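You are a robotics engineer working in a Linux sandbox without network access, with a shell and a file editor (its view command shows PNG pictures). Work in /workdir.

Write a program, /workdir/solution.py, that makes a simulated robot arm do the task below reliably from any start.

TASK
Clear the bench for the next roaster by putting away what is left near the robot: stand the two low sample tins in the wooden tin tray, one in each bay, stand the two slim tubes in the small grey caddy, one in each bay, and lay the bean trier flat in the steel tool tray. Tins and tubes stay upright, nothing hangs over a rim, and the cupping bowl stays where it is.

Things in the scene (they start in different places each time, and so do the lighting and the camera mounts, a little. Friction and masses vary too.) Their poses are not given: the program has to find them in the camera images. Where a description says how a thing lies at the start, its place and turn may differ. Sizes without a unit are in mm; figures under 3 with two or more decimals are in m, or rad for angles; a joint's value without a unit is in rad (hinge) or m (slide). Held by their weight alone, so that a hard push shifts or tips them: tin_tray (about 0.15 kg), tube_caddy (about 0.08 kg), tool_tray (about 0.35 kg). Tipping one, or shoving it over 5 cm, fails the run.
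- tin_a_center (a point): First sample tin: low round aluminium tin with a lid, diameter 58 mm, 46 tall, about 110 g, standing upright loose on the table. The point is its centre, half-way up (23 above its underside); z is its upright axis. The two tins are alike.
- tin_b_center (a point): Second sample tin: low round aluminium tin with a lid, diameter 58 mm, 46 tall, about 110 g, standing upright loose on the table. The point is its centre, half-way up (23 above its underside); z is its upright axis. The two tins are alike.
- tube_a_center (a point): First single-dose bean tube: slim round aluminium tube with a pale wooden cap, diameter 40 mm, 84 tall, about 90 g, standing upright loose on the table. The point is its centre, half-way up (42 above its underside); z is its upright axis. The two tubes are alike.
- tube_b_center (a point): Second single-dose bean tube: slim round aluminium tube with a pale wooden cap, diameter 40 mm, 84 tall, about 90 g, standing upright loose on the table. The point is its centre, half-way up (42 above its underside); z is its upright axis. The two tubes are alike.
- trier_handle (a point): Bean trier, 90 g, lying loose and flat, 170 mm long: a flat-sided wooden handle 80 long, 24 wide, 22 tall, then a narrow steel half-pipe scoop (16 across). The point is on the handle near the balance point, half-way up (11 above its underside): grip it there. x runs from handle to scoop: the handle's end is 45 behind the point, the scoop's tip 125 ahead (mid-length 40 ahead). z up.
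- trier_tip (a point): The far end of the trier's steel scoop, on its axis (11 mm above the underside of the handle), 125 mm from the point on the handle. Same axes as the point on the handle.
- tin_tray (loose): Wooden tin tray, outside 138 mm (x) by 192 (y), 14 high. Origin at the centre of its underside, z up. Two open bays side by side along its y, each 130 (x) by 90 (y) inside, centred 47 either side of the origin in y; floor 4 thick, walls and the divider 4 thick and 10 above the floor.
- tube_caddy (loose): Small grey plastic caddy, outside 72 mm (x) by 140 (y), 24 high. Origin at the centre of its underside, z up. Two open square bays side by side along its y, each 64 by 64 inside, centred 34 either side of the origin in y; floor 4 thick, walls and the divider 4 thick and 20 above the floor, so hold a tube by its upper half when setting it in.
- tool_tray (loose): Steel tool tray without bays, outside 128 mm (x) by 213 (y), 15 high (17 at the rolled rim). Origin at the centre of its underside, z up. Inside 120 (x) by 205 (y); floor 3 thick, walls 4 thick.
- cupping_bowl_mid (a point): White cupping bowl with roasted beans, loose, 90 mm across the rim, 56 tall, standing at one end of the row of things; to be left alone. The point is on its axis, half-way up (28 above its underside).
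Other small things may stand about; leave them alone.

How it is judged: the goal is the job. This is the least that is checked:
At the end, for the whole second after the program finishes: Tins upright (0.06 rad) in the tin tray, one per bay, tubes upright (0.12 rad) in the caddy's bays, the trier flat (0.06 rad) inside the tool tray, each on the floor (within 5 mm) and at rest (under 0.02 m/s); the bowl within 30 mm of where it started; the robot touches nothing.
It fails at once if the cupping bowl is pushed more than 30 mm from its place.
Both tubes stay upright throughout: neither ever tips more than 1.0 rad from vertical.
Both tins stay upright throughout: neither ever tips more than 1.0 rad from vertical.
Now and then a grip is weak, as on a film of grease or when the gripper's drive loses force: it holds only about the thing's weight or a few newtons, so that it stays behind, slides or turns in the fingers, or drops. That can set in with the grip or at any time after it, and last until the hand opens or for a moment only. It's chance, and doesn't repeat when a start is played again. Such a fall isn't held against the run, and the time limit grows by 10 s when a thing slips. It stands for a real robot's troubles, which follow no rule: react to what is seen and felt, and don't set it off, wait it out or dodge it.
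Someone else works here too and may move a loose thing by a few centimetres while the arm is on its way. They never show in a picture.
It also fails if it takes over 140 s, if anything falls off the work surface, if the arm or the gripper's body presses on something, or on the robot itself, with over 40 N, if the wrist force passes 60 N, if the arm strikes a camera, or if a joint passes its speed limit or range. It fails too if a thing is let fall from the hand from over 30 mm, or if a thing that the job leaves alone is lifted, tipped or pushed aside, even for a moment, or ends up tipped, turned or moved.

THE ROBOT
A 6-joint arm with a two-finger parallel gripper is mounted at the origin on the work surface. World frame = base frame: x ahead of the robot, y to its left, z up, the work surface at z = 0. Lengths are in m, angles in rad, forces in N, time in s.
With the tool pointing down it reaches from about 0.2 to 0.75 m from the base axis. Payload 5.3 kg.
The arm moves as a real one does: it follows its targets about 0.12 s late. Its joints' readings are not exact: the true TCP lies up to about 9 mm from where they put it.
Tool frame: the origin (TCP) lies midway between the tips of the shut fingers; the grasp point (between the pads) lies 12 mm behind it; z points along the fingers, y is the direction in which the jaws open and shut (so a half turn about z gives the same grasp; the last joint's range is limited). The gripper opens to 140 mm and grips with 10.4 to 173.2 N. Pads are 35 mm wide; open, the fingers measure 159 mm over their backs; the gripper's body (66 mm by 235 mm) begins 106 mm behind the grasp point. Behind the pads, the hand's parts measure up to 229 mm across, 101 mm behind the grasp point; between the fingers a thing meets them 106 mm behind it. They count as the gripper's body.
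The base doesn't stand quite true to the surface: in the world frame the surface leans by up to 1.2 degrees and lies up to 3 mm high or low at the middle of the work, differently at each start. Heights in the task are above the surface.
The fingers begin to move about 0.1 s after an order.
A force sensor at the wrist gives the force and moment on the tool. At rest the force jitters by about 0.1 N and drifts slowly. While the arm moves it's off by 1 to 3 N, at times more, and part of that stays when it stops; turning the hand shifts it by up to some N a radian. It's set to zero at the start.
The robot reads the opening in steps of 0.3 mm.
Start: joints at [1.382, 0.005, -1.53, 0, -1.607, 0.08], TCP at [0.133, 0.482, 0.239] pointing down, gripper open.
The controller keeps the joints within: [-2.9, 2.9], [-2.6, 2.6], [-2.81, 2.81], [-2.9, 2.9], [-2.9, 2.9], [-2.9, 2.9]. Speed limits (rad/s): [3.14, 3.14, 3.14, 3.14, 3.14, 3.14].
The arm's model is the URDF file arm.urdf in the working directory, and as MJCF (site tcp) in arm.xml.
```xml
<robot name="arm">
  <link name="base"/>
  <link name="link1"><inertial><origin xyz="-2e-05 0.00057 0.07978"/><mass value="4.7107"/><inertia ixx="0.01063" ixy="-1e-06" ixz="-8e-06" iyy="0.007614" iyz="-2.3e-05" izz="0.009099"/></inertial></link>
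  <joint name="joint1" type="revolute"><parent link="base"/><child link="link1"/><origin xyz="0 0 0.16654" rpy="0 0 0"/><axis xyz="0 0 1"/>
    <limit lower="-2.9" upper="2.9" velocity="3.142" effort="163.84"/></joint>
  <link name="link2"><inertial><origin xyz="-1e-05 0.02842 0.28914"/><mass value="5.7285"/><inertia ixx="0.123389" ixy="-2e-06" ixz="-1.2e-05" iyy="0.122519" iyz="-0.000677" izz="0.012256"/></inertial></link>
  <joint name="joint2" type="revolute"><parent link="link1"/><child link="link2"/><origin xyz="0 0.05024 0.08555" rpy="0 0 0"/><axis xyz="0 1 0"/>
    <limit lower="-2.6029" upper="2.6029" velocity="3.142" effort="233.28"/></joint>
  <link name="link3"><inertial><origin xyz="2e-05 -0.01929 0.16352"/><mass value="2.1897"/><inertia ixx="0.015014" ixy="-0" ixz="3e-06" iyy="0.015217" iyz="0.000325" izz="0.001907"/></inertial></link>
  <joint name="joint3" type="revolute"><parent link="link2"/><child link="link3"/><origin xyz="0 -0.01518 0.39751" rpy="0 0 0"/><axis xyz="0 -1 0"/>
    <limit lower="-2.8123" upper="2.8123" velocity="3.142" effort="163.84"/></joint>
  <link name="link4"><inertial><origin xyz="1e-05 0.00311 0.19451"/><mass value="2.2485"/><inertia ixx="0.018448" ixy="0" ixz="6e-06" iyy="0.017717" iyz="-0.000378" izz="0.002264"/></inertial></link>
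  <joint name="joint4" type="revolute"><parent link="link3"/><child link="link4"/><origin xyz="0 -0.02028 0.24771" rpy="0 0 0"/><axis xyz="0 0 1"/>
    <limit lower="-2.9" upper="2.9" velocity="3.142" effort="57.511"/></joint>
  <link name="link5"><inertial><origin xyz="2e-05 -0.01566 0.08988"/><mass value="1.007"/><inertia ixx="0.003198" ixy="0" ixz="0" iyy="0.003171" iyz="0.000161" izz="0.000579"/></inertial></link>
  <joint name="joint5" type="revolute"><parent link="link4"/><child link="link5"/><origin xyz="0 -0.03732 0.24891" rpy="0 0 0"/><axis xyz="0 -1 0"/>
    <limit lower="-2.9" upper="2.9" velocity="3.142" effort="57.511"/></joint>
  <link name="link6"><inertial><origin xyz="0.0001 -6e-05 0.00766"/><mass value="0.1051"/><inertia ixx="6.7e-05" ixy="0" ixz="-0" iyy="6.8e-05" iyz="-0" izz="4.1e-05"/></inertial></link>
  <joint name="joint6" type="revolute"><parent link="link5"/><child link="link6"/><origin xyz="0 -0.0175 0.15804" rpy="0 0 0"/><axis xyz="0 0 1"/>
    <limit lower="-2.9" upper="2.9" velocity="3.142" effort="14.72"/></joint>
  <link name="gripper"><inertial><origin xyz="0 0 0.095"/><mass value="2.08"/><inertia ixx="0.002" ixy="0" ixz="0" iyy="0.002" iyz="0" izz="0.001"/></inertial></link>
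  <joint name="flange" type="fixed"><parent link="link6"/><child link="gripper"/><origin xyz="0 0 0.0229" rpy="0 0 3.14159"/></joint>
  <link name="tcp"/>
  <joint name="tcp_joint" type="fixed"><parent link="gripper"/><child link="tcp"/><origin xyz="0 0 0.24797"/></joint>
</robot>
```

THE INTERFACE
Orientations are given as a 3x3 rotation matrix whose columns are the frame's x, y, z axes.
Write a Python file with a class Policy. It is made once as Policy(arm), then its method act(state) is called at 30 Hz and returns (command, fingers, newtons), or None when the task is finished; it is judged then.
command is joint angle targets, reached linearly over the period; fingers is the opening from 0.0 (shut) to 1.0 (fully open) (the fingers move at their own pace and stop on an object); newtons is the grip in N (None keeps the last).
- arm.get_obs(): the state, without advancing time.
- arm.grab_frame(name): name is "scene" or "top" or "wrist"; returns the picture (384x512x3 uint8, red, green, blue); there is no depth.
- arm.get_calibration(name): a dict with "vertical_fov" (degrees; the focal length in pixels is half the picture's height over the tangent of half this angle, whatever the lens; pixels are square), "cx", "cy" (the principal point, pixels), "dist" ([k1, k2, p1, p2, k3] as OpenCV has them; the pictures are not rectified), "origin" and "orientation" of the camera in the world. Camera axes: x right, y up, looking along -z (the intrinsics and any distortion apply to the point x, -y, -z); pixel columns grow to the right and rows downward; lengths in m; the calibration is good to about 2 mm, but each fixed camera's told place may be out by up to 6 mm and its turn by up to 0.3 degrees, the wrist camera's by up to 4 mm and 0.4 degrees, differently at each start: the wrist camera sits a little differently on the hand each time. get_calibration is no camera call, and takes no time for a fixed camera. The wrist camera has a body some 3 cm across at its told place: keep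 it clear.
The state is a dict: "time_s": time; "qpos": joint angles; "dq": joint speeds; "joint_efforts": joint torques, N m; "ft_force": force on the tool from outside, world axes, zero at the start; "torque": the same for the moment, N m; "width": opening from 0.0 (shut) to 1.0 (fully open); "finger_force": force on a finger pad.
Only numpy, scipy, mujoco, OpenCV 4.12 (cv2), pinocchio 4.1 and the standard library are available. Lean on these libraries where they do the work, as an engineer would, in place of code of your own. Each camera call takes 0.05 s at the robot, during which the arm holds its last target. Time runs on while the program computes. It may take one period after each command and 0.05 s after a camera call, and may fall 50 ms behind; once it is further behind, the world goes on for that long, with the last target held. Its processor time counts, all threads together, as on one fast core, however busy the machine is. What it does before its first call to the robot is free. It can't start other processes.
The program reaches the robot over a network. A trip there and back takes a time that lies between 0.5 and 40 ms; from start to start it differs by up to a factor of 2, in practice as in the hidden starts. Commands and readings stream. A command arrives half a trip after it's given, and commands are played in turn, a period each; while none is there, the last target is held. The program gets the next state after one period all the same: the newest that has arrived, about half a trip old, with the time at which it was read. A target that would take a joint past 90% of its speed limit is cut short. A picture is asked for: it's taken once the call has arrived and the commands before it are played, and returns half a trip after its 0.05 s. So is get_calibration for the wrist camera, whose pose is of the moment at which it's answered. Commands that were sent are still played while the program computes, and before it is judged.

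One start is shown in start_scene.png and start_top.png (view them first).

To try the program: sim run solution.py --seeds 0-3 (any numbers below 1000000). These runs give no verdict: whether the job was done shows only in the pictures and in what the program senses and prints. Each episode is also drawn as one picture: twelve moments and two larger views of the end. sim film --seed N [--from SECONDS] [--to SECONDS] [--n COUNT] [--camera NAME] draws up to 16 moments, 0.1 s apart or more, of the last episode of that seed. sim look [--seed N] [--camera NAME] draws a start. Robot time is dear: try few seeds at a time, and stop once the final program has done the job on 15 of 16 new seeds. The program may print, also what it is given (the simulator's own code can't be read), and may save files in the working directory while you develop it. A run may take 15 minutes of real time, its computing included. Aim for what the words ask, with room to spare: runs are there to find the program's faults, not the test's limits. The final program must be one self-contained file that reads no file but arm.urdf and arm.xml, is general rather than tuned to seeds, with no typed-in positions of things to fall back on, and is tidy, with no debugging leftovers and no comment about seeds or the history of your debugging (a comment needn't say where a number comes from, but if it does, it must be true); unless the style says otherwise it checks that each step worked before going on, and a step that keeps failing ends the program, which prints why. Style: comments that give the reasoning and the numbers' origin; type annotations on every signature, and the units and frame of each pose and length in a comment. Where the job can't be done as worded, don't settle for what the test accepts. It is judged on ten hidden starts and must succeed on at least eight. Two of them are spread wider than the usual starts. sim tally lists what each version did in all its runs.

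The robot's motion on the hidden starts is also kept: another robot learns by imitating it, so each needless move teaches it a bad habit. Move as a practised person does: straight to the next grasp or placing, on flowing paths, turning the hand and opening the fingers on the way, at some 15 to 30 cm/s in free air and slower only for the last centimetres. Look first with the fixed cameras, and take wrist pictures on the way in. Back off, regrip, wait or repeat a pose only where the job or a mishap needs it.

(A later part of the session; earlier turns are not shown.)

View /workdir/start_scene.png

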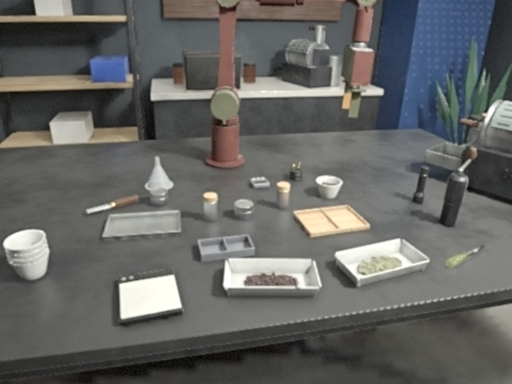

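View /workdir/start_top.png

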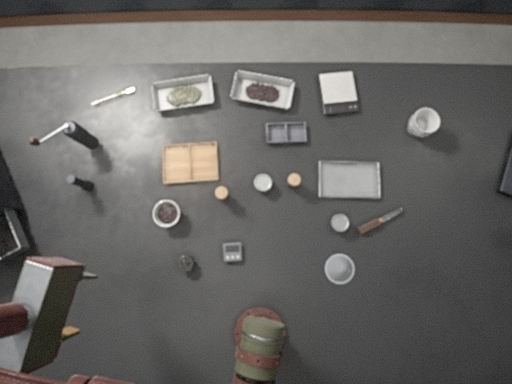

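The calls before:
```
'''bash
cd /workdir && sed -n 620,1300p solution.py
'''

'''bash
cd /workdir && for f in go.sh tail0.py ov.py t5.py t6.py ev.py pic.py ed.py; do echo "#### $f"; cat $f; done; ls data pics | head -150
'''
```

```text
    ahead, left = hand_frame(hands, obstacles)
    across = abs(abs(left) - (hands[:, GAP, None] + FINGER) / 2) - FINGER / 2
    return np.hypot(np.maximum(abs(ahead) - PAD_HALF, 0), np.maximum(across, 0)) - obstacles[:, 2]


def lowest_flight(hands: Array, obstacles: Array, load: Array) -> Array:
    """The lowest safe TCP height (m, world) at each hand pose.

    `load` has a row for each disc of a carried thing: its centre ahead of the TCP, its radius and
    how far it hangs below the TCP (m).
    """
    tops = obstacles[:, 3] + HEAD_ROOM
    lowest = np.where(finger_room(hands, obstacles) < SIDE_ROOM, tops, 0).max(1)
    ahead, left = hand_frame(hands, obstacles)
    for centre, radius, hang in load:
        near = np.hypot(ahead - centre, left) < radius + obstacles[:, 2] + SIDE_ROOM
        lowest = np.maximum(lowest, np.where(near, tops + hang, 0).max(1))
    return lowest


def plan_route(start: Array, goal: Array, rise: float, entry: float, obstacles: Array,
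               load: Array) -> Array:
    """Hand poses along one arch from start to goal, as low as the obstacles allow.

    It leaves straight up to the height `rise` and arrives straight down from `entry` (m, world);
    in between the hand travels, turns and sets its jaws. The last row but one is that entry.
    """
    share = (1 - np.cos(np.linspace(0, math.pi, 41))) / 2
    hands = start + np.outer(share, goal - start)
    radius = np.hypot(hands[:, X], hands[:, Y])
    hands[:, :2] *= np.maximum(1, min(0.3, radius[0], radius[-1]) / radius)[:, None]  # round the base
    span = np.linalg.norm(goal[:2] - start[:2])
    if span < LINED_UP and abs(goal - start)[YAW:GAP].max() < 0.11 and rise <= start[Z]:
        hands[:, Z] = start[Z] + share * min(0.0, entry - start[Z])
        return np.vstack([hands, goal])

    near = np.hypot(*(obstacles[:, :2] - hands[20, :2]).T) < span / 2 + 0.2
    lowest = lowest_flight(hands, obstacles[near], load) if near.any() else np.zeros(len(hands))
    first, last = max(start[Z], rise, lowest[0]), max(entry, lowest[-1])
    apex = max(first, last) + (min(0.1 * span, 0.02) if first > start[Z] else 0.0)
    while True:
        # Two quadratic Bezier arcs that meet level at the apex and stand upright at their ends.
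        up, down = math.sqrt(apex - first) + 1e-6, math.sqrt(apex - last) + 1e-6
        split = up / (up + down)
        u = np.minimum(share / split, (1 - share) / (1 - split))
        foot = np.where(share < split, first, last)
        hands[:, Z] = foot + (apex - foot) * (2 * np.sqrt(u) - u)
        short = lowest - hands[:, Z] > 0.004
        if not short.any():
            return np.vstack([start, hands, goal])
        apex += 0.004
        # Something tall close to either end is better cleared by a longer upright stretch.
        first += 0.004 * short[share < 0.15].any()
        last += 0.004 * short[share > 0.85].any()


class Motion:
    """Runs a lead point along a route. The command is its moving average, which rounds off
    the joins when a picture changes the route under way."""

    def __init__(self, hand: Array) -> None:
        self.trail: deque[Array] = deque(maxlen=4)
        self.halt(hand)

    def halt(self, hand: Array) -> None:
        """Stop dead at this hand pose."""
        self.trail.extend([hand] * 4)
        self.speed = 0.0
        self.follow(np.array([hand, hand]))

    def follow(self, route: Array, creep: float = 0.0) -> None:
        """Take up a route that begins at the lead point; its last `creep` m go at contact speed."""
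        lengths = np.linalg.norm(np.diff(route, axis=0) * (1, 1, 1, LEVER, 2 * LEVER, 0), axis=1)
        self.route, self.marks = route, np.r_[0, np.cumsum(lengths + 1e-9)]
        self.along, self.creep = 0.0, creep
        # Only the part of the speed that points along the new route is kept.
        old, new = (self.trail[-1] - self.trail[-2])[:3], (self._at(0.02) - route[0])[:3]
        self.speed *= max(0.0, old @ new / (np.linalg.norm(old) * np.linalg.norm(new) + 1e-12))

    def _at(self, along: float) -> Array:
        """The hand pose this far (m) along the route."""
        return np.array([np.interp(along, self.marks, column) for column in self.route.T])

    def advance(self) -> None:
        """Move on by one period."""
        braking = math.sqrt(CREEP ** 2 + 2 * SLOW_DOWN * max(0.0, self.left - self.creep))
        self.speed = min(CRUISE, braking, self.speed + SPEED_UP * PERIOD) if self.left else 0.0
        self.along = min(self.along + self.speed * PERIOD, self.marks[-1])
        self.trail.append(self._at(self.along))

    @property
    def lead(self) -> Array:
        """The hand pose that the route has reached."""
        return self.trail[-1].copy()

    @property
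    def command(self) -> Array:
        """The hand pose to send."""
        return np.mean(self.trail, 0)

    @property
    def left(self) -> float:
        """Path (m) left to the goal."""
        return self.marks[-1] - self.along

    @property
    def to_entry(self) -> float:
        """Path (m) left to the top of the final descent."""
        return self.marks[-2] - self.along


# --------------------------------------------------------------------------------------- job

class Policy:
    """The job, written as one generator that `act` advances by a period at a time."""

    def __init__(self, arm: Any) -> None:
        self.arm = arm
        self.kinematics = Kinematics()
        self.surface = Surface()
        self.things: list[Thing] = []
        self.held: Thing | None = None
        self.in_hand = np.zeros(4)  # the held thing's pose from the TCP, in the hand's heading
        self.slid = 0.0  # m that it has slid along the fingers
        self.jaws: float | None = None  # m, overrides the route's gap while gripping
        self.lifts: deque[float] = deque(maxlen=45)  # N, upward force over the last 1.5 s
        self.climbs: deque[float] = deque(maxlen=3)  # m/s, the TCP's upward speed
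        self.job = self._job()

    def act(self, state: dict[str, Any]) -> tuple[Array, float, float] | None:
        """One control period."""
        self.state = state
        self.lifts.append(state["ft_force"][Z])
        self.climbs.append(self.kinematics.jacobian(state["qpos"])[Z] @ state["dq"])
        try:
            next(self.job)
        except StopIteration:
            return None
        except GiveUp as reason:
            print(f"Stopped at {state['time_s']:.1f} s: {reason}")
            return None
        self.motion.advance()
        hand = self.motion.command
        self.joints = self.kinematics.inverse(hand, self.joints)
        gap = hand[GAP] if self.jaws is None else self.jaws
        return self.joints, float(np.clip(gap / FULL_GAP, 0, 1)), GRIP

    def _job(self) -> Steps:
        self._survey()
        item = None
        while (item := self._next_item(item)) is not None:
            try:
                yield from self._pick(item)
                yield from self._place(item)
            except Mishap as mishap:
                print(f"{self.state['time_s']:.1f} s, {item.shape.name}: {mishap}")
                item.failures += 1
                yield from self._recover(item, mishap)
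                if item.failures >= TRIES and not item.stowed:
                    raise GiveUp(f"the {item.shape.name} failed {TRIES} times") from mishap
        self._rise(0.03)
        yield from self._settle()
        print(f"All put away after {self.state['time_s']:.1f} s.")

    # ---- what the robot senses

    def _hand(self, joints: Array | None = None) -> Array:
        """The hand pose that the readings give, now or at these joint angles."""
        position, axes = self.kinematics.forward(self.state["qpos"] if joints is None else joints)
        yaw = math.atan2(axes[X, 1], -axes[Y, 1])
        yaw = self.motion.lead[YAW] + wrap(yaw - self.motion.lead[YAW])
        return np.r_[position, yaw, math.atan2(-axes[Z, 0], -axes[Z, 2]), self._gap()]

    def _gap(self) -> float:
        """The distance between the pads (m)."""
        return self.state["width"] * FULL_GAP

    def _pressing(self) -> float:
        """Upward force on the hand (N) over its recent level, less what speeding down can fake."""
        inertia = HAND_MASS * np.diff(self.climbs).min(initial=0.0) / PERIOD
        return self.lifts[-1] - float(np.median(self.lifts)) + inertia

    def _survey(self) -> None:
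        """Calibrate the wrist camera and find everything with the top camera, before moving."""
        self.joints = np.array(self.state["qpos"])
        position, axes = self.kinematics.forward(self.joints)
        yaw = math.atan2(axes[Y, 0], axes[X, 0])
        self.aside = np.r_[position, yaw, 0.0, self._gap()]  # out of the top camera's way
        self.motion = Motion(self.aside)
        told = Camera.told(self.arm.get_calibration("wrist")).moved(-axes.T @ position, axes.T)
        self.mount = calibrate_mount(self.arm.grab_frame("wrist"), told)

        picture = self._top_picture()
        # The most distinctive come first, and what is found is hidden from the later searches.
        for shape in (TIN_TRAY, TUBE, TUBE, TOOL_TRAY, TIN, TIN, CADDY, BOWL, TRIER):
            pose = self._find_anywhere(picture, shape)
            if pose is not None:
                self.things.append(Thing(shape, pose))
                picture.hide(self.things[-1].solid(), 1)
            elif shape is not BOWL:  # an unrecognised bowl is avoided as a stranger
                raise GiveUp(f"the top camera does not show the {shape.name}")
        for thing in self.things:
            picture.hide(thing.solid(), 4)
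        self.strangers = find_strangers(picture)

    def _top_picture(self) -> Picture:
        """The top camera's view with the robot hidden; two frames are averaged against noise."""
        frame = np.mean([self.arm.grab_frame("top") for _ in range(2)], 0)
        picture = Picture(frame, Camera.told(self.arm.get_calibration("top")))
        for solid in self.kinematics.solids(self.state["qpos"]):
            picture.hide(solid)
        return picture

    def _find_anywhere(self, picture: Picture, shape: Shape, taken: Sequence[Array] = ()
                       ) -> Array | None:
        """The pose (world) of the best match within reach in a top picture, if it is good enough."""
        middle = np.array([(FARTHEST + 0.1) / 2, 0, 0, 0])
        pose, score = search(picture, shape, middle, (FARTHEST - middle[X], 0.65),
                             all_yaws(shape), 0.004 if shape.period else 0.003, taken)
        if score < shape.min_score:
            return None
        pose = refine(picture, shape, pose)[0]
        pose[Z] = self.surface.height(pose)
        return pose

    def _wrist_picture(self, of: Thing) -> Picture:
        """A wrist picture with the hand hidden in it, as far as it can be in front of a thing.

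        A held thing is measured in it first and then hidden too.
        """
        before = self.state
        frame = self.arm.grab_frame("wrist")
        after = self.arm.get_obs()
        late = max(0.0, after["time_s"] - EXPOSURE - before["time_s"])
        joints = before["qpos"] + (after["qpos"] - before["qpos"]) * late / (late + EXPOSURE)
        position, axes = self.kinematics.forward(joints)
        picture = Picture(frame, self.mount.moved(position, axes))

        def hide_hand(beyond: float) -> None:
            for solid in hand_solids(self._gap(), max(0.0, beyond)):
                picture.hide(solid @ axes.T + position, 2)

        if self.held is not None:
            hide_hand(self.held.shape.top - self.held.shape.tips + 0.01)
            self._measure_hold(picture, self._hand(joints))
            picture.hide(self.held.solid())
        if of.shape.bays:
            for other in self.things:
                if other.shape.home and other is not self.held:
                    picture.hide(other.solid())
        hide_hand(of.pose[Z] + of.shape.top - position[Z])
        return picture

    def _locate(self, picture: Picture, thing: Thing, spread: float = 0.06,
                any_yaw: bool = False) -> bool:
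        """Update a thing's pose from a wrist picture, looking up to `spread` (m) around it."""
        shape, guess = thing.shape, thing.pose.copy()
        guess[Z] = self._ground(thing)
        yaws = all_yaws(shape) if any_yaw or not shape.period else (
            guess[YAW] + np.radians(np.arange(-14, 15, 2)))
        pose = locate(picture, shape, guess, spread, yaws, self._twins(thing))
        if pose is None:
            return False
        if shape.period:  # keep the bays' numbering
            pose[YAW] = guess[YAW] + wrap(pose[YAW] - guess[YAW], shape.period)
        thing.pose = pose
        if thing.offset is None:
            thing.offset = pose[:2] - thing.surveyed
            self._align_survey()
        return True

    def _twins(self, thing: Thing) -> list[Array]:
        """The poses (world) of the things on the bench that could be mistaken for this one."""
        return [t.pose for t in self.things if t.shape is thing.shape and t not in (thing, self.held)]

    def _align_survey(self) -> None:
        """Shift what only the top camera has seen by how much that camera and the arm disagree."""
        offsets = [t.offset for t in self.things
                   if t.offset is not None and np.linalg.norm(t.offset) < 0.02]  # else it was moved
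        for thing in self.things:
            if offsets and thing.offset is None:
                thing.pose[:2] = thing.surveyed + np.median(offsets, 0)

    def _sight(self, thing: Thing, hands: Array) -> Array:
        """The share of a thing's outline that the wrist camera would see from each hand pose."""
        view = View(self.mount)
        for solid in hand_solids(self._gap(), 0.0):
            view.hide(solid)
        if self.held is not None:
            view.hide(Thing(self.held.shape, self.in_hand).solid() * (1, -1, -1))
        points = thing.to_world(thing.shape.edges[::3, :3])
        in_tool = np.array([(points - hand[:3]) @ tool_axes(hand) for hand in hands])
        return view.shows(self.mount.project(in_tool)).mean(1)

    def _locate_neighbours(self, picture: Picture, thing: Thing, spot: Array) -> None:
        """Update the round things that stand close enough to a spot (world) to meet the fingers."""
        for other in self.things:
            close = np.linalg.norm(other.pose[:2] - spot[:2]) < 0.14
            if close and not other.shape.period and other not in (thing, self.held):
                self._locate(picture, other, 0.045)

    def _ground(self, thing: Thing) -> float:
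        """The height (m, world) of what the thing stands on."""
        floors = [c.shape.floor for c in self.things if c.shape.bays and not thing.shape.bays
                  and (abs(c.to_own(thing.pose[:3])[:2]) < c.shape.edges[:, :2].max(0)).all()]
        return self.surface.height(thing.pose) + max(floors, default=0.0)

    def _note_height(self, thing: Thing) -> None:
< truncated lines 309-391 >
... STRANGER_HEIGHT, 0.012 + 0.4 * np.maximum(room, -0.01),
                        room).min(1, initial=1.0)
        twist = abs(options[:, YAW] - np.arctan2(options[:, Y], options[:, X]))
        # In rad of turning: each mm of room under 22 mm is worth 0.1, and under 8 mm far more.
        costs = (costs + abs(options[:, YAW] - self.motion.route[-1, YAW]) + 0.3 * twist ** 2
                 + 100 * np.maximum(0, 0.022 - room) + 400 * np.maximum(0, 0.008 - room)
                 + 100 * (twist > WRIST_RANGE))
        return options[costs.argmin()], float(room[costs.argmin()])

    def _headings(self, along: float | None) -> Array:
        """Hand headings (rad, world) to choose from: any, or those along a given line."""
        if along is None:
            return self.motion.route[-1, YAW] + np.radians(np.arange(-180, 181, 6))
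        return wrap(along) + math.pi * np.arange(-2, 3)

    def _choose_grasp(self, item: Thing) -> tuple[Array, float]:
        """The hand pose (world) to close the jaws at, and the room (m) beside the fingers."""
        shape = item.shape
        spares = (0.013, 0.007)  # m between each pad and the thing: the usual, and for tight spots
        options = np.array([(*item.pose[:2], self._ground(item) + shape.tips, yaw, 0.0,
                             shape.width + 2 * spare) for spare in spares
                            for yaw in self._headings(item.pose[YAW] if shape.period else None)])
        return self._best_hand(options, item, np.repeat([0.0, 0.8], len(options) // 2))

    def _choose_release(self, item: Thing) -> Array:
        """The hand pose (world) that sets the held item in the middle of its bay."""
        home = self._home(item)
        centre = home.to_world(np.array([0, self.bay, home.shape.floor]))
        centre[Z] = self.surface.height(centre) + home.shape.floor
        middle, along = self.in_hand[:3], None  # the item's middle from the TCP
        if item.shape is TRIER:
            middle = middle + turn(self.in_hand[YAW]) @ (np.mean(TRIER_ENDS), 0, 0)
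            along = home.pose[YAW] + math.pi / 2 - self.in_hand[YAW]
        options = np.array([(*(centre - turn(yaw) @ middle), yaw, 0.0, item.shape.width + 0.014)
                            for yaw in self._headings(along)])
        # A heading from which the container is hidden is worth a good turn to avoid.
        sight = self._sight(home, options + 0.06 * np.eye(6)[Z])
        return self._best_hand(options, item, 8 * np.maximum(0, 0.55 - sight))[0]

    def _load(self) -> Array:
        """The held thing as lowest_flight wants it."""
        if self.held is None:
            return np.zeros((0, 3))
        own = self.held.shape.bulk
        ahead = self.in_hand[X] + own[:, X] * math.cos(self.in_hand[YAW])
        return np.c_[ahead, own[:, 2], np.full(len(own), -self.in_hand[Z])]

    # ---- moving

    def _head_for(self, goal: Array, entry: float, rise: float = 0.0, creep: float = 0.0) -> None:
        """Start towards a hand pose, or change course for it; see plan_route."""
        route = plan_route(self.motion.lead, goal, rise, entry, self._obstacles(self.held),
                           self._load())
        self.motion.follow(route, creep)

    def _rise(self, by: float, creep: float = 0.0) -> None:
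        """Start straight up by this much (m), or down if it is negative."""
        lead = self.motion.lead
        self.motion.follow(np.array([lead, lead + by * np.eye(6)[Z]]), creep)

    def _until(self, done: Callable[[], bool], timeout: float = 10.0, firm: bool = False) -> Steps:
        """Let the motion run until `done` or the timeout (s), watching that the held thing stays,
        and with `firm` that the grip keeps its force."""
        for _ in range(round(timeout / PERIOD)):
            if self.held is not None and self._gap() < self.held.shape.width - 0.008:
                self.held.pose = self._carried_pose(self._hand())
                self.held = None
                raise Mishap("it slipped out of the fingers")
            if firm and self.state["finger_force"] < FIRM:
                raise WeakGrip("the grip has lost its force")
            if done():
                return
            yield

    def _arrived(self, within: float = 0.002) -> bool:
        """Whether the route is run and the arm is this near (m) to its end."""
        return not self.motion.left and math.dist(self._hand()[:3], self.motion.lead[:3]) < within

    def _settle(self) -> Steps:
        """Run the route to its end."""
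        yield from self._until(lambda: not self.motion.left)
        yield from self._until(self._arrived, 0.6)

    def _descend(self) -> Steps:
        """Run the route to its end, or until the hand presses on something. Returns which."""
        yield from self._until(lambda: not self.motion.left or self._pressing() > TOUCH)
        yield from self._until(lambda: self._arrived() or self._pressing() > TOUCH, 0.6)
        if self._pressing() <= TOUCH:
            return False
        self._stop_here()
        return True

    def _ease_off(self) -> Steps:
        """Take the load off the fingertips: moving the jaws while they press would wedge them.

        The joints stick for the first 5 mm or so of a reversal, so this goes by force.
        """
        free = np.median(self.lifts)
        self._rise(0.014, creep=0.009)
        yield from self._until(lambda: self.lifts[-1] < free + 2.5, 1.0)
        self._stop_here()

    def _stop_here(self) -> None:
        """Stop at the height that the arm has, taking back what the command has run ahead."""
        stop = self.motion.command
        stop[Z] = self._hand()[Z]
        self.motion.halt(stop)

    def _home_in(self, target: Thing, aim: Callable[[], None]) -> Steps:
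        """Measure the target twice while flying in, and `aim` anew each time.

        The second look is at the top of the descent. It is repeated only if it fails, or if the
        target is so far from where it was that the first sight of it was askew.
        """
        firm = self.held is not None
        if self.motion.to_entry > 0.15:
            yield from self._until(lambda: self.motion.to_entry < 0.08, firm=firm)
            in_sight = self._sight(target, self._hand()[None])[0] > (0.45 if firm else 0.7)
            if in_sight and self._locate(self._wrist_picture(target), target):
                aim()
        # From here on the bay is the nearest place to put down a thing in a weak grip.
        yield from self._until(lambda: self.motion.to_entry < 0.03, firm=firm)
        yield from self._until(lambda: self.motion.to_entry < -0.008 or not self.motion.left)
        for back_off in (0.0, 0.02, 0.06):
            expected, picture = target.pose, self._wrist_picture(target)
            if not self._locate(picture, target):
                self._rise(back_off + 0.008)
                yield from self._settle()
                continue
            self._note_height(target)
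            self._locate_neighbours(picture, target, self.motion.route[-1])
            aim()
            if math.dist(expected[:2], target.pose[:2]) < 0.03:
                return
            yield from self._until(lambda: self.motion.to_entry < -0.008)
        raise Lost(target)

    def _pick(self, item: Thing) -> Steps:
        """Fly to the item, measuring it on the way, and grip it."""
        def aim() -> None:
            self._head_for(self._choose_grasp(item)[0], item.pose[Z] + item.shape.top + HEAD_ROOM)

        self.jaws = None
        aim()
        yield from self._home_in(item, aim)
        goal = self.motion.route[-1]
        if (yield from self._descend()):
            if self._hand()[Z] > goal[Z] + 0.008:
                raise Mishap("a finger landed on something")
            yield from self._ease_off()  # only the bench, a little higher than thought
        yield from self._grip(item)

    def _grip(self, item: Thing) -> Steps:
        """Close the jaws on the item, and record where it sits between them."""
        self.jaws = 0.0
        yield
        # The fingers take 0.1 s to start, which leaves time for a picture.
        item.pose[Z] = self._ground(item)
        pose, support = refine(self._wrist_picture(item), item.shape, item.pose, xy_give=0.003)
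        if support > 0.6:
            item.pose = pose
        yield from self._until(lambda: self.state["finger_force"] > FIRM, 0.6)
        if abs(self._gap() - item.shape.width) > 0.005:
            raise Mishap(f"the jaws stopped at {1000 * self._gap():.0f} mm")
        self.held, self.slid, self.gripped_at = item, 0.0, self.motion.lead
        hand = self._hand()
        self.in_hand = np.r_[(item.pose[:3] - hand[:3]) @ turn(hand[YAW]), item.pose[YAW] - hand[YAW]]
        self.in_hand[Y] = 0.0  # the jaws centre it, and square the trier
        self.in_hand[YAW] = math.pi * round(self.in_hand[YAW] / math.pi)

    def _place(self, item: Thing) -> Steps:
        """Carry the held item to its bay, measuring both on the way, and set it down."""
        home, start = self._home(item), self._hand()

        def aim(rise: float = 0.0) -> None:
            self._head_down_to(self._choose_release(item), home.shape.top + HEAD_ROOM, rise)

        # Straight up until the fingers are past its top, lest they sweep over one that stays behind.
        clear = item.pose[Z] + item.shape.top + 0.008
        aim(clear)
        yield from self._until(lambda: self._hand()[Z] > start[Z] + 0.012, firm=True)
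        picture = self._wrist_picture(home)
        if self.slid > 0.008:
            raise WeakGrip("it slides in the fingers")
        if picture.share_shown(home) > 0.6 and self._locate(picture, home):
            aim(clear)
        yield from self._home_in(home, aim)
        yield from self._land(item)
        top = item.pose[Z] + item.shape.top
        self._rise(top + HEAD_ROOM + 0.05 - self.motion.lead[Z])
        yield from self._until(lambda: self.motion.lead[Z] > top + HEAD_ROOM)
        if not self._locate(self._wrist_picture(item), item, 0.03):
            raise Lost(item)
        self._note_height(item)
        item.stowed = self._bay_of(item, 0.002) is not None
        if not item.stowed:
            raise Mishap("it does not stand clear of the walls")

    def _head_down_to(self, release: Array, drop: float, rise: float = 0.0) -> None:
        """Start towards a pose for letting go, with the last `drop` m straight down."""
        # Past the expected floor, to be sure of meeting it, but not as far as the fingertips.
        overshoot = min(0.006, 0.6 * self.held.shape.tips)
        self._head_for(release - overshoot * np.eye(6)[Z], release[Z] + drop, rise, overshoot + 0.005)

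    def _land(self, item: Thing) -> Steps:
        """Finish the descent until the item stands, and open the jaws until they are off it."""
        lowest = self.motion.route[-1, Z]
        if (yield from self._descend()) and item.shape is TRIER:
            # In a weak grip the trier slides up, and it is the fingertips that meet the floor.
            if self.state["finger_force"] < FIRM or self._hand()[Z] < lowest + 0.002:
                yield from self._ease_off()
        item.pose = self._carried_pose(self._hand())
        self.held = self.jaws = None
        yield from self._until(lambda: self._gap() > item.shape.width + 0.006, 1.0)
        if self._gap() < item.shape.width + 0.003:
            raise GiveUp("the jaws do not open")

    # ---- mishaps

    def _free_spot(self, item: Thing) -> Array:
        """The nearest hand pose (world) at which the held item stands clear on the bench."""
        here = self.motion.lead
        steps = np.arange(-0.16, 0.161, 0.01)
        hands = np.tile(here, (len(steps) ** 2, 1))
        hands[:, :2] += block(steps, steps, [0])[:, :2]
        hands[:, GAP] = item.shape.width + 0.014
        obstacles = self._obstacles(item)
        obstacles = obstacles[np.hypot(*(obstacles[:, :2] - here[:2]).T) < 0.32]
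        blocked = lowest_flight(hands, obstacles, self._load()) > 0
        for tray in (t for t in self.things if t.shape.bays):
            blocked |= (abs(tray.to_own(hands[:, :3])[:, :2]) < tray.shape.edges[:, :2].max(0)).all(1)
        blocked |= abs(np.hypot(hands[:, X], hands[:, Y]) - 0.5) > 0.23  # keep well within reach
        ahead = here[:2] + 3 * (here - self.motion.trail[-2])[:2]  # where it can come to rest
        spot = hands[(np.hypot(*(hands[:, :2] - ahead).T) + blocked).argmin()]
        spot[Z] = self.surface.height(spot) - self.in_hand[Z]
        return spot

    def _set_down(self, item: Thing) -> Steps:
        """Put the held item down at once: back where it was if it has hardly left, else close by."""
        if math.dist(self._hand()[:2], self.gripped_at[:2]) < 0.012:
            self.motion.halt(self.motion.command)
            self.motion.follow(np.array([self.motion.lead, self.gripped_at]), 0.003)
        else:
            self._head_down_to(self._free_spot(item), 0.012)
        yield from self._land(item)

    def _look_from_above(self, thing: Thing, height: float, spread: float) -> Steps:
        """Look down on where a thing was from `height` m; returns whether it is within `spread` m."""
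        view = self.motion.command
        view[:3] = *thing.pose[:2], max(view[Z], self.surface.height(thing.pose) + height)
        view[GAP] = max(thing.shape.width + 0.026, view[GAP])
        self._head_for(view, view[Z])
        yield from self._settle()
        return self._locate(self._wrist_picture(thing), thing, spread, any_yaw=True)

    def _find_again(self, thing: Thing) -> Steps:
        """Look for a thing from close by, then from higher up, then with the top camera."""
        for height, spread in ((thing.shape.top + 0.04, 0.08), (0.2, 0.16)):
            if (yield from self._look_from_above(thing, height, spread)):
                return
        self._head_for(self.aside, self.aside[Z])
        yield from self._settle()
        pose = self._find_anywhere(self._top_picture(), thing.shape, self._twins(thing))
        if pose is None:
            raise GiveUp(f"no camera shows the {thing.shape.name} standing within reach")
        thing.pose = pose

    def _recover(self, item: Thing, mishap: Mishap) -> Steps:
        """After a mishap, free the hand and find again whatever is in doubt."""
        found = False
        if self.held is not None:
            try:
                yield from self._set_down(item)
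                found = self._locate(self._wrist_picture(item), item, 0.02)
            except Mishap as further:
                print(f"{self.state['time_s']:.1f} s, {item.shape.name}: {further}")
        self.jaws = None
        if not found:
            yield from self._find_again(item)
        if isinstance(mishap, Lost) and mishap.thing is not item:
            yield from self._find_again(mishap.thing)
        # One that has fallen into a bay may lean on a wall, unless it is well clear of them all.
        item.stowed = self._bay_of(item, 0.008) in self._free_bays(item)
```

```text
#### go.sh
cd /workdir; cat solution.py tail.py > dev.py; sim run dev.py --seeds $1 > run.log; python - <<'F'
import re,os
t=open('run.log').read()
for b in re.split(r'(?m)^(?=seed \d+:)',t):
    m=re.match(r'seed (\d+):.*?ID (\d+)',b,re.S)
    if m and os.path.exists(f'data/t{m[2]}.pkl'): os.rename(f'data/t{m[2]}.pkl',f'data/r{m[1]}.pkl')
F
grep -v -e '^    ID' -e 'printed:' -e 'drawn' run.log | sed 's/(forces smoothed.*limit)//'; grep drawn run.log | tail -1
#### tail0.py

import pickle as _pk, time as _time
_P=Policy; _se=search; _rf=refine; _EV=[]
def search(*a,**k):
    r=_se(*a,**k); _EV.append(('s',a[1].name,r[0].copy(),r[1])); return r
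def refine(*a,**k):
    r=_rf(*a,**k); _EV.append(('r',a[1].name,r[0].copy(),r[1])); return r
class _Arm:
    def __init__(s,a): s.a=a; s.rec=[]
    def grab_frame(s,n):
        r=s.a.grab_frame(n); s.rec.append(('f',n,r)); _EV.append(('f',n,len(s.rec)-1,s.t)); return r
    def get_calibration(s,n):
        r=s.a.get_calibration(n); s.rec.append(('c',n,r)); return r
    def get_obs(s):
        r=s.a.get_obs(); s.rec.append(('o',None,r)); return r
class Policy(_P):
    def __init__(s,arm): super().__init__(_Arm(arm)); s.log=[]; _EV.clear()
    def _descend(s):
        held=s.held; goal=s.motion.route[-1].copy(); r=yield from super()._descend()
        if (held is None)==bool(r): print('   note %.1f %s touch=%s dz=%.1f'%(s.state['time_s'],held and held.shape.name,r,1000*(s._hand()[2]-goal[2])))
        return r
    def act(s,st):
        s.arm.t=st['time_s']; t=_time.process_time()
        try: r=super().act(st)
        except Exception:
            import traceback; traceback.print_exc(); print(traceback.format_exc()); r=None
        s.log.append(dict(st=st,hand=s._hand(),cmd=s.motion.command,held=s.held and s.held.shape.name,jaws=s.jaws,cpu=_time.process_time()-t,inh=s.in_hand.copy(),press=s._pressing()))
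        if r is None or (len(s.log)%600==0):
            k=int([x for x in s.arm.rec if x[:2]==('c','top')][0][2]['origin'][0]*1e7)
            if r is None or len(s.log)==600: print('ID',k)
            if r is None: _pk.dump(dict(log=s.log,rec=s.arm.rec,ev=_EV),open('/workdir/data/t%d.pkl'%k,'wb'))
        if r is None:
            for t in s.things:
                if t.shape.home:
                    h=s._home(t); print(t.shape.name,(1000*h.to_own(t.pose[:3])).round(0),'%.2f'%wrap(t.pose[3]-h.pose[3]),end='; ')
            print()
        return r
#### ov.py
# replay helper: rebuild pictures of recorded runs
import pickle,sys,numpy as np,cv2, solution as S
def frames(seed):
    d=pickle.load(open(f'data/r{seed}.pkl','rb')); rec=d['rec']; K=S.Kinematics(); st={round(l['st']['time_s'],4):l for l in d['log']}
    p,R=K.forward(d['log'][0]['st']['qpos']); m=S.calibrate_mount(rec[1][2],S.Camera.told(rec[0][2]).moved(-R.T@p,R.T))
    ev=d['ev']; idx=[i for i,e in enumerate(ev) if e[0]=='f']+[len(ev)]
    for a,b in zip(idx,idx[1:]):
        e=ev[a]
        if e[1]!='wrist' or e[3]==0: continue
        l=st[round(e[3],4)]; bf=l['st']; af=rec[e[2]+1][2]; late=max(0,af['time_s']-.05-bf['time_s'])
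        p,R=K.forward(bf['qpos']+(af['qpos']-bf['qpos'])*late/(late+.05))
        yield e[3],rec[e[2]][2],m.moved(p,R),p,R,l,ev[a+1:b]
if __name__=='__main__':
    ims=[]
    for seed in (0,1,2):
        for t,im,cam,p,R,l,ev in frames(seed):
            for e in ev:
                if e[0]=='r' and e[1] in('tin tray','tool tray') and len(ims)<9 and (e[3]<.8):
                    sh={'tin tray':S.TIN_TRAY,'tool tray':S.TOOL_TRAY}[e[1]]
                    o=cv2.resize(im[:310,:,::-1],None,fx=1.9,fy=1.9,interpolation=cv2.INTER_CUBIC)
                    for q in cam.project(S.Thing(sh,e[2]).to_world(sh.edges[:,:3])): cv2.circle(o,(int(q[0]*1.9+.95),int(q[1]*1.9+.95)),1,(255,0,0),-1)
                    ims.append(o)
    ims=(ims+[ims[0]*0]*6)[:6]
    cv2.imwrite('pics/a.png',np.vstack([np.hstack(ims[i:i+2]) for i in range(0,6,2)]))
#### t5.py
import pickle,cv2,numpy as np,sys,types
src=open('solution.py').read()
eps,bl=sys.argv[1:3]

S=types.ModuleType('S'); sys.modules['S']=S; exec(src,S.__dict__)
class Arm:
    def __init__(s,d): s.d=d; s.k=0
    def grab_frame(s,n):
        if n=='top': s.k+=1; return s.d['top' if s.k%2 else 'top2']
        return s.d[n]
    def get_calibration(s,n): return s.d[n+'_cal']
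se=S.search; log={}
def search(*a,**k):
    r=se(*a,**k); r2=se(*a[:6],taken=[r[0]+np.array([x,y,0,0]) for x in (-.06,-.03,0,.03,.06) for y in (-.06,-.03,0,.03,.06)]); log.setdefault(a[1].name+str(len(p.things)),[]).append((r[1],r2[1],*r2[0][:2])); return r
S.search=search
for s in range(24):
    d=pickle.load(open(f'data/s{s}.pkl','rb')); p=S.Policy(Arm(d)); p.state=d['st']; p._survey()
o=f'{eps} {bl}\n'
for k,v in log.items():
    v=np.array(v); o+='   %-12s min %.2f rival max %.2f at %s margin %.2f\n'%(k,v[:,0].min(),v[:,1].max(),v[v[:,1].argmax(),2:].round(2),(v[:,0]-v[:,1]).min())
print(o)
#### t6.py
# replay: locate every container/item in all recorded frames from a perturbed prior
import solution as S,numpy as np,cv2,pickle,time
from ov import frames
rng=np.random.default_rng(0); ims=[]; stat={}
SH={s.name:s for s in (S.TIN_TRAY,S.CADDY,S.TOOL_TRAY,S.TIN,S.TUBE,S.TRIER)}
for seed in range(12):
    fr=list(frames(seed)); res={}
    d=pickle.load(open(f'data/r{seed}.pkl','rb')); top={}
    class Arm:
        it=iter([x[2] for x in d['rec']])
        def grab_frame(s,n): return next(s.it)
        get_calibration=grab_frame
    P=S.Policy(Arm()); P.state=d['log'][0]['st']; P._survey(); top={t.shape.name:t.pose-(0,0,.005,0) for t in P.things if t.shape.bays}
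    for t,im,cam,p,R,l,ev in fr:
        pic=S.Picture(im,cam)
        for so in S.hand_solids(l['hand'][5],0): pic.hide(so@R.T+p,2)
        if l['held']: pic.hide(S.Thing(SH[l['held']],np.r_[l['hand'][:3]+S.turn(l['hand'][3])@l['inh'][:3],l['hand'][3]+l['inh'][3]]).solid())
        for n,g in top.items():
            g=g+(0,0,.006,0); sh=SH[n]; v=pic.share_shown(S.Thing(sh,g))
            if v<.25: continue
            t0=time.process_time(); r=S.locate(pic,sh,g,.06,g[3]+np.radians(np.arange(-14,15,2)),[]); dt=time.process_time()-t0
            res.setdefault(n,[]).append((t,v,r,pic,im,dt))
    for n,L in res.items():
        good=[x[2] for x in L if x[2] is not None]
        if not good: print(seed,n,'none'); continue
        ref=np.median(good,0); print('TOP',seed,n,((ref-top[n])*1000).round(0),end='   ')
        for t,v,r,pic,im,dt in L:
            e=np.nan if r is None else np.hypot(*(r-ref)[:2])*1000
            stat.setdefault(n,[]).append((v,e,dt,np.nan if r is None else 1000*(r-ref)[2]))
            if v>.35 and not e<6:
                print(seed,n,'%.1f vis %.2f err %.1f'%(t,v,e),len(good))
                o=im[:320,:,::-1].copy()
                for q in pic.camera.project(S.Thing(SH[n],ref if r is None else r).to_world(SH[n].rim[:,:3])): cv2.circle(o,(int(q[0]+.5),int(q[1]+.5)),1,(0,0,255) if r is None else (255,0,0),-1)
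                cv2.putText(o,'%d %.1f'%(seed,t),(5,315),0,.7,(0,255,255),2); ims.append(o)
for n,v in stat.items():
    v=np.array(v)
    for a,b in((.25,.35),(.35,.5),(.5,.7),(.7,1.1)):
        k=v[(v[:,0]>=a)&(v[:,0]<b)]; print(n,a,len(k),'miss',np.isnan(k[:,1]).sum(),'err med %.1f max %.1f'%(np.nanmedian(k[:,1]),np.nanmax(k[:,1])),'cpu %.3f zsd %.1f'%(k[:,2].mean(),np.nanstd(k[:,3])))
ims=ims[:20]; ims+=[ims[0]*0]*(-len(ims)%4)
cv2.imwrite('pics/a.png',np.vstack([np.hstack(ims[i:i+4]) for i in range(0,len(ims),4)]))
#### ev.py
import pickle,sys,numpy as np
np.set_printoptions(precision=4,suppress=True,linewidth=200)
d=pickle.load(open(f'data/r{sys.argv[1]}.pkl','rb')); ev=d['ev']
t0,t1=(map(float,sys.argv[2:4]) if len(sys.argv)>2 else (0,999)); t=0
for i,e in enumerate(ev):
    if e[0]=='f': t=e[3]
    if not t0<=t<=t1: continue
    if e[0]=='f': print('%.2f'%t,e[1],e[2])
    elif e[0]=='r': print('     ',e[1],e[2],'score %.2f sup %.2f'%(max([x[3] for x in ev[max(i-1,0):i] if x[0]=='s'],default=0),e[3]))
    elif i+1==len(ev) or ev[i+1][0]=='f' or ev[i+1][1]!=e[1]: print('      MISS',e[1],e[2],'%.2f'%e[3])
if len(sys.argv)>4:
    for l in d['log']:
        if t0<=l['st']['time_s']<=t1: print('%.2f'%l['st']['time_s'],l['hand'],l['cmd'][:3],l['st']['ft_force'].round(1),'%.1f'%l['st']['finger_force'],l['held'],'%.3f'%l['cpu'])
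#### pic.py
import pickle,sys,numpy as np,cv2
ims=[]
for a in sys.argv[1:]:
    s,ks=a.split(':'); d=pickle.load(open(f'data/r{s}.pkl','rb'))
    fr=[e for e in d['ev'] if e[0]=='f']
    t0,t1=map(float,ks.split('-'))
    for e in fr:
        if t0<=e[3]<=t1:
            im=d['rec'][e[2]][2][...,::-1].copy(); cv2.putText(im,'%s %.2f'%(s,e[3]),(5,375),0,.7,(0,255,255),2); ims.append(im)
ims+=[ims[0]*0]*(-len(ims)%4)
cv2.imwrite('pics/a.png',np.vstack([np.hstack(ims[i:i+4]) for i in range(0,len(ims),4)]))
#### ed.py
s=open('/workdir/solution.py').read()
def R(a,b):
    global s
    assert s.count(a)==1,(s.count(a),a)
    s=s.replace(a,b)
def B(a,z,b):
    "replace from a up to (not including) z"
    global s
    assert s.count(a)==1,(s.count(a),a)
    i=s.index(a); j=s.index(z,i) if z else len(s); s=s[:i]+b+s[j:]
def W(): open('/workdir/solution.py','w').write(s)
data:
q228422.pkl
q244392.pkl
q259179.pkl
q294279.pkl
r0.pkl
r1.pkl
r10.pkl
r100.pkl
r101.pkl
r102.pkl
r103.pkl
r104.pkl
r11.pkl
r13.pkl
r14.pkl
r15.pkl
r16.pkl
r17.pkl
r18.pkl
r19.pkl
r2.pkl
r20.pkl
r21.pkl
r22.pkl
r23.pkl
r24.pkl
r25.pkl
r26.pkl
r27.pkl
r28.pkl
r29.pkl
r3.pkl
r30.pkl
r31.pkl
r32.pkl
r33.pkl
r34.pkl
r35.pkl
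r36.pkl
r37.pkl
r4.pkl
r5.pkl
r6.pkl
r7.pkl
r8.pkl
r9.pkl
s0.pkl
s1.pkl
s10.pkl
s11.pkl
s12.pkl
s13.pkl
s14.pkl
s15.pkl
s16.pkl
s17.pkl
s18.pkl
s19.pkl
s2.pkl
s20.pkl
s21.pkl
s22.pkl
s23.pkl
s3.pkl
s4.pkl
s5.pkl
s6.pkl
s7.pkl
s8.pkl
s9.pkl

pics:
a.png
b.png
film_30_0.png
film_30_15.png
film_30_21.png
film_30_7.png
film_34_0.png
film_34_1.png
film_34_2.png
film_34_3.png
film_46_0.png
film_46_1.png
film_46_10.png
film_46_11.png
film_46_2.png
film_46_3.png
film_46_4.png
film_46_5.png
film_46_6.png
film_46_7.png
film_46_8.png
film_46_9.png
film_62_11.png
film_62_12.png
film_62_13.png
film_62_14.png
film_62_15.png
film_62_16.png
film_62_17.png
film_62_18.png
film_62_19.png
film_62_20.png
film_62_21.png
film_62_22.png
film_62_23.png
film_62_24.png
film_62_25.png
film_62_8.png
film_64_1.png
film_64_12.png
film_65_12.png
film_77_26.png
film_77_27.png
film_77_28.png
film_77_29.png
film_77_30.png
film_77_31.png
film_77_33.png
film_77_34.png
film_77_35.png
film_77_36.png
film_77_37.png
film_79_100.png
film_79_101.png
film_82_102.png
film_82_103.png
film_82_104.png
look_1.png
look_2.png
part_0_12.png
scene0.png
scene1.png
top0.png
top1.png
w0.png
w1.png
w2.png
w3.png
```

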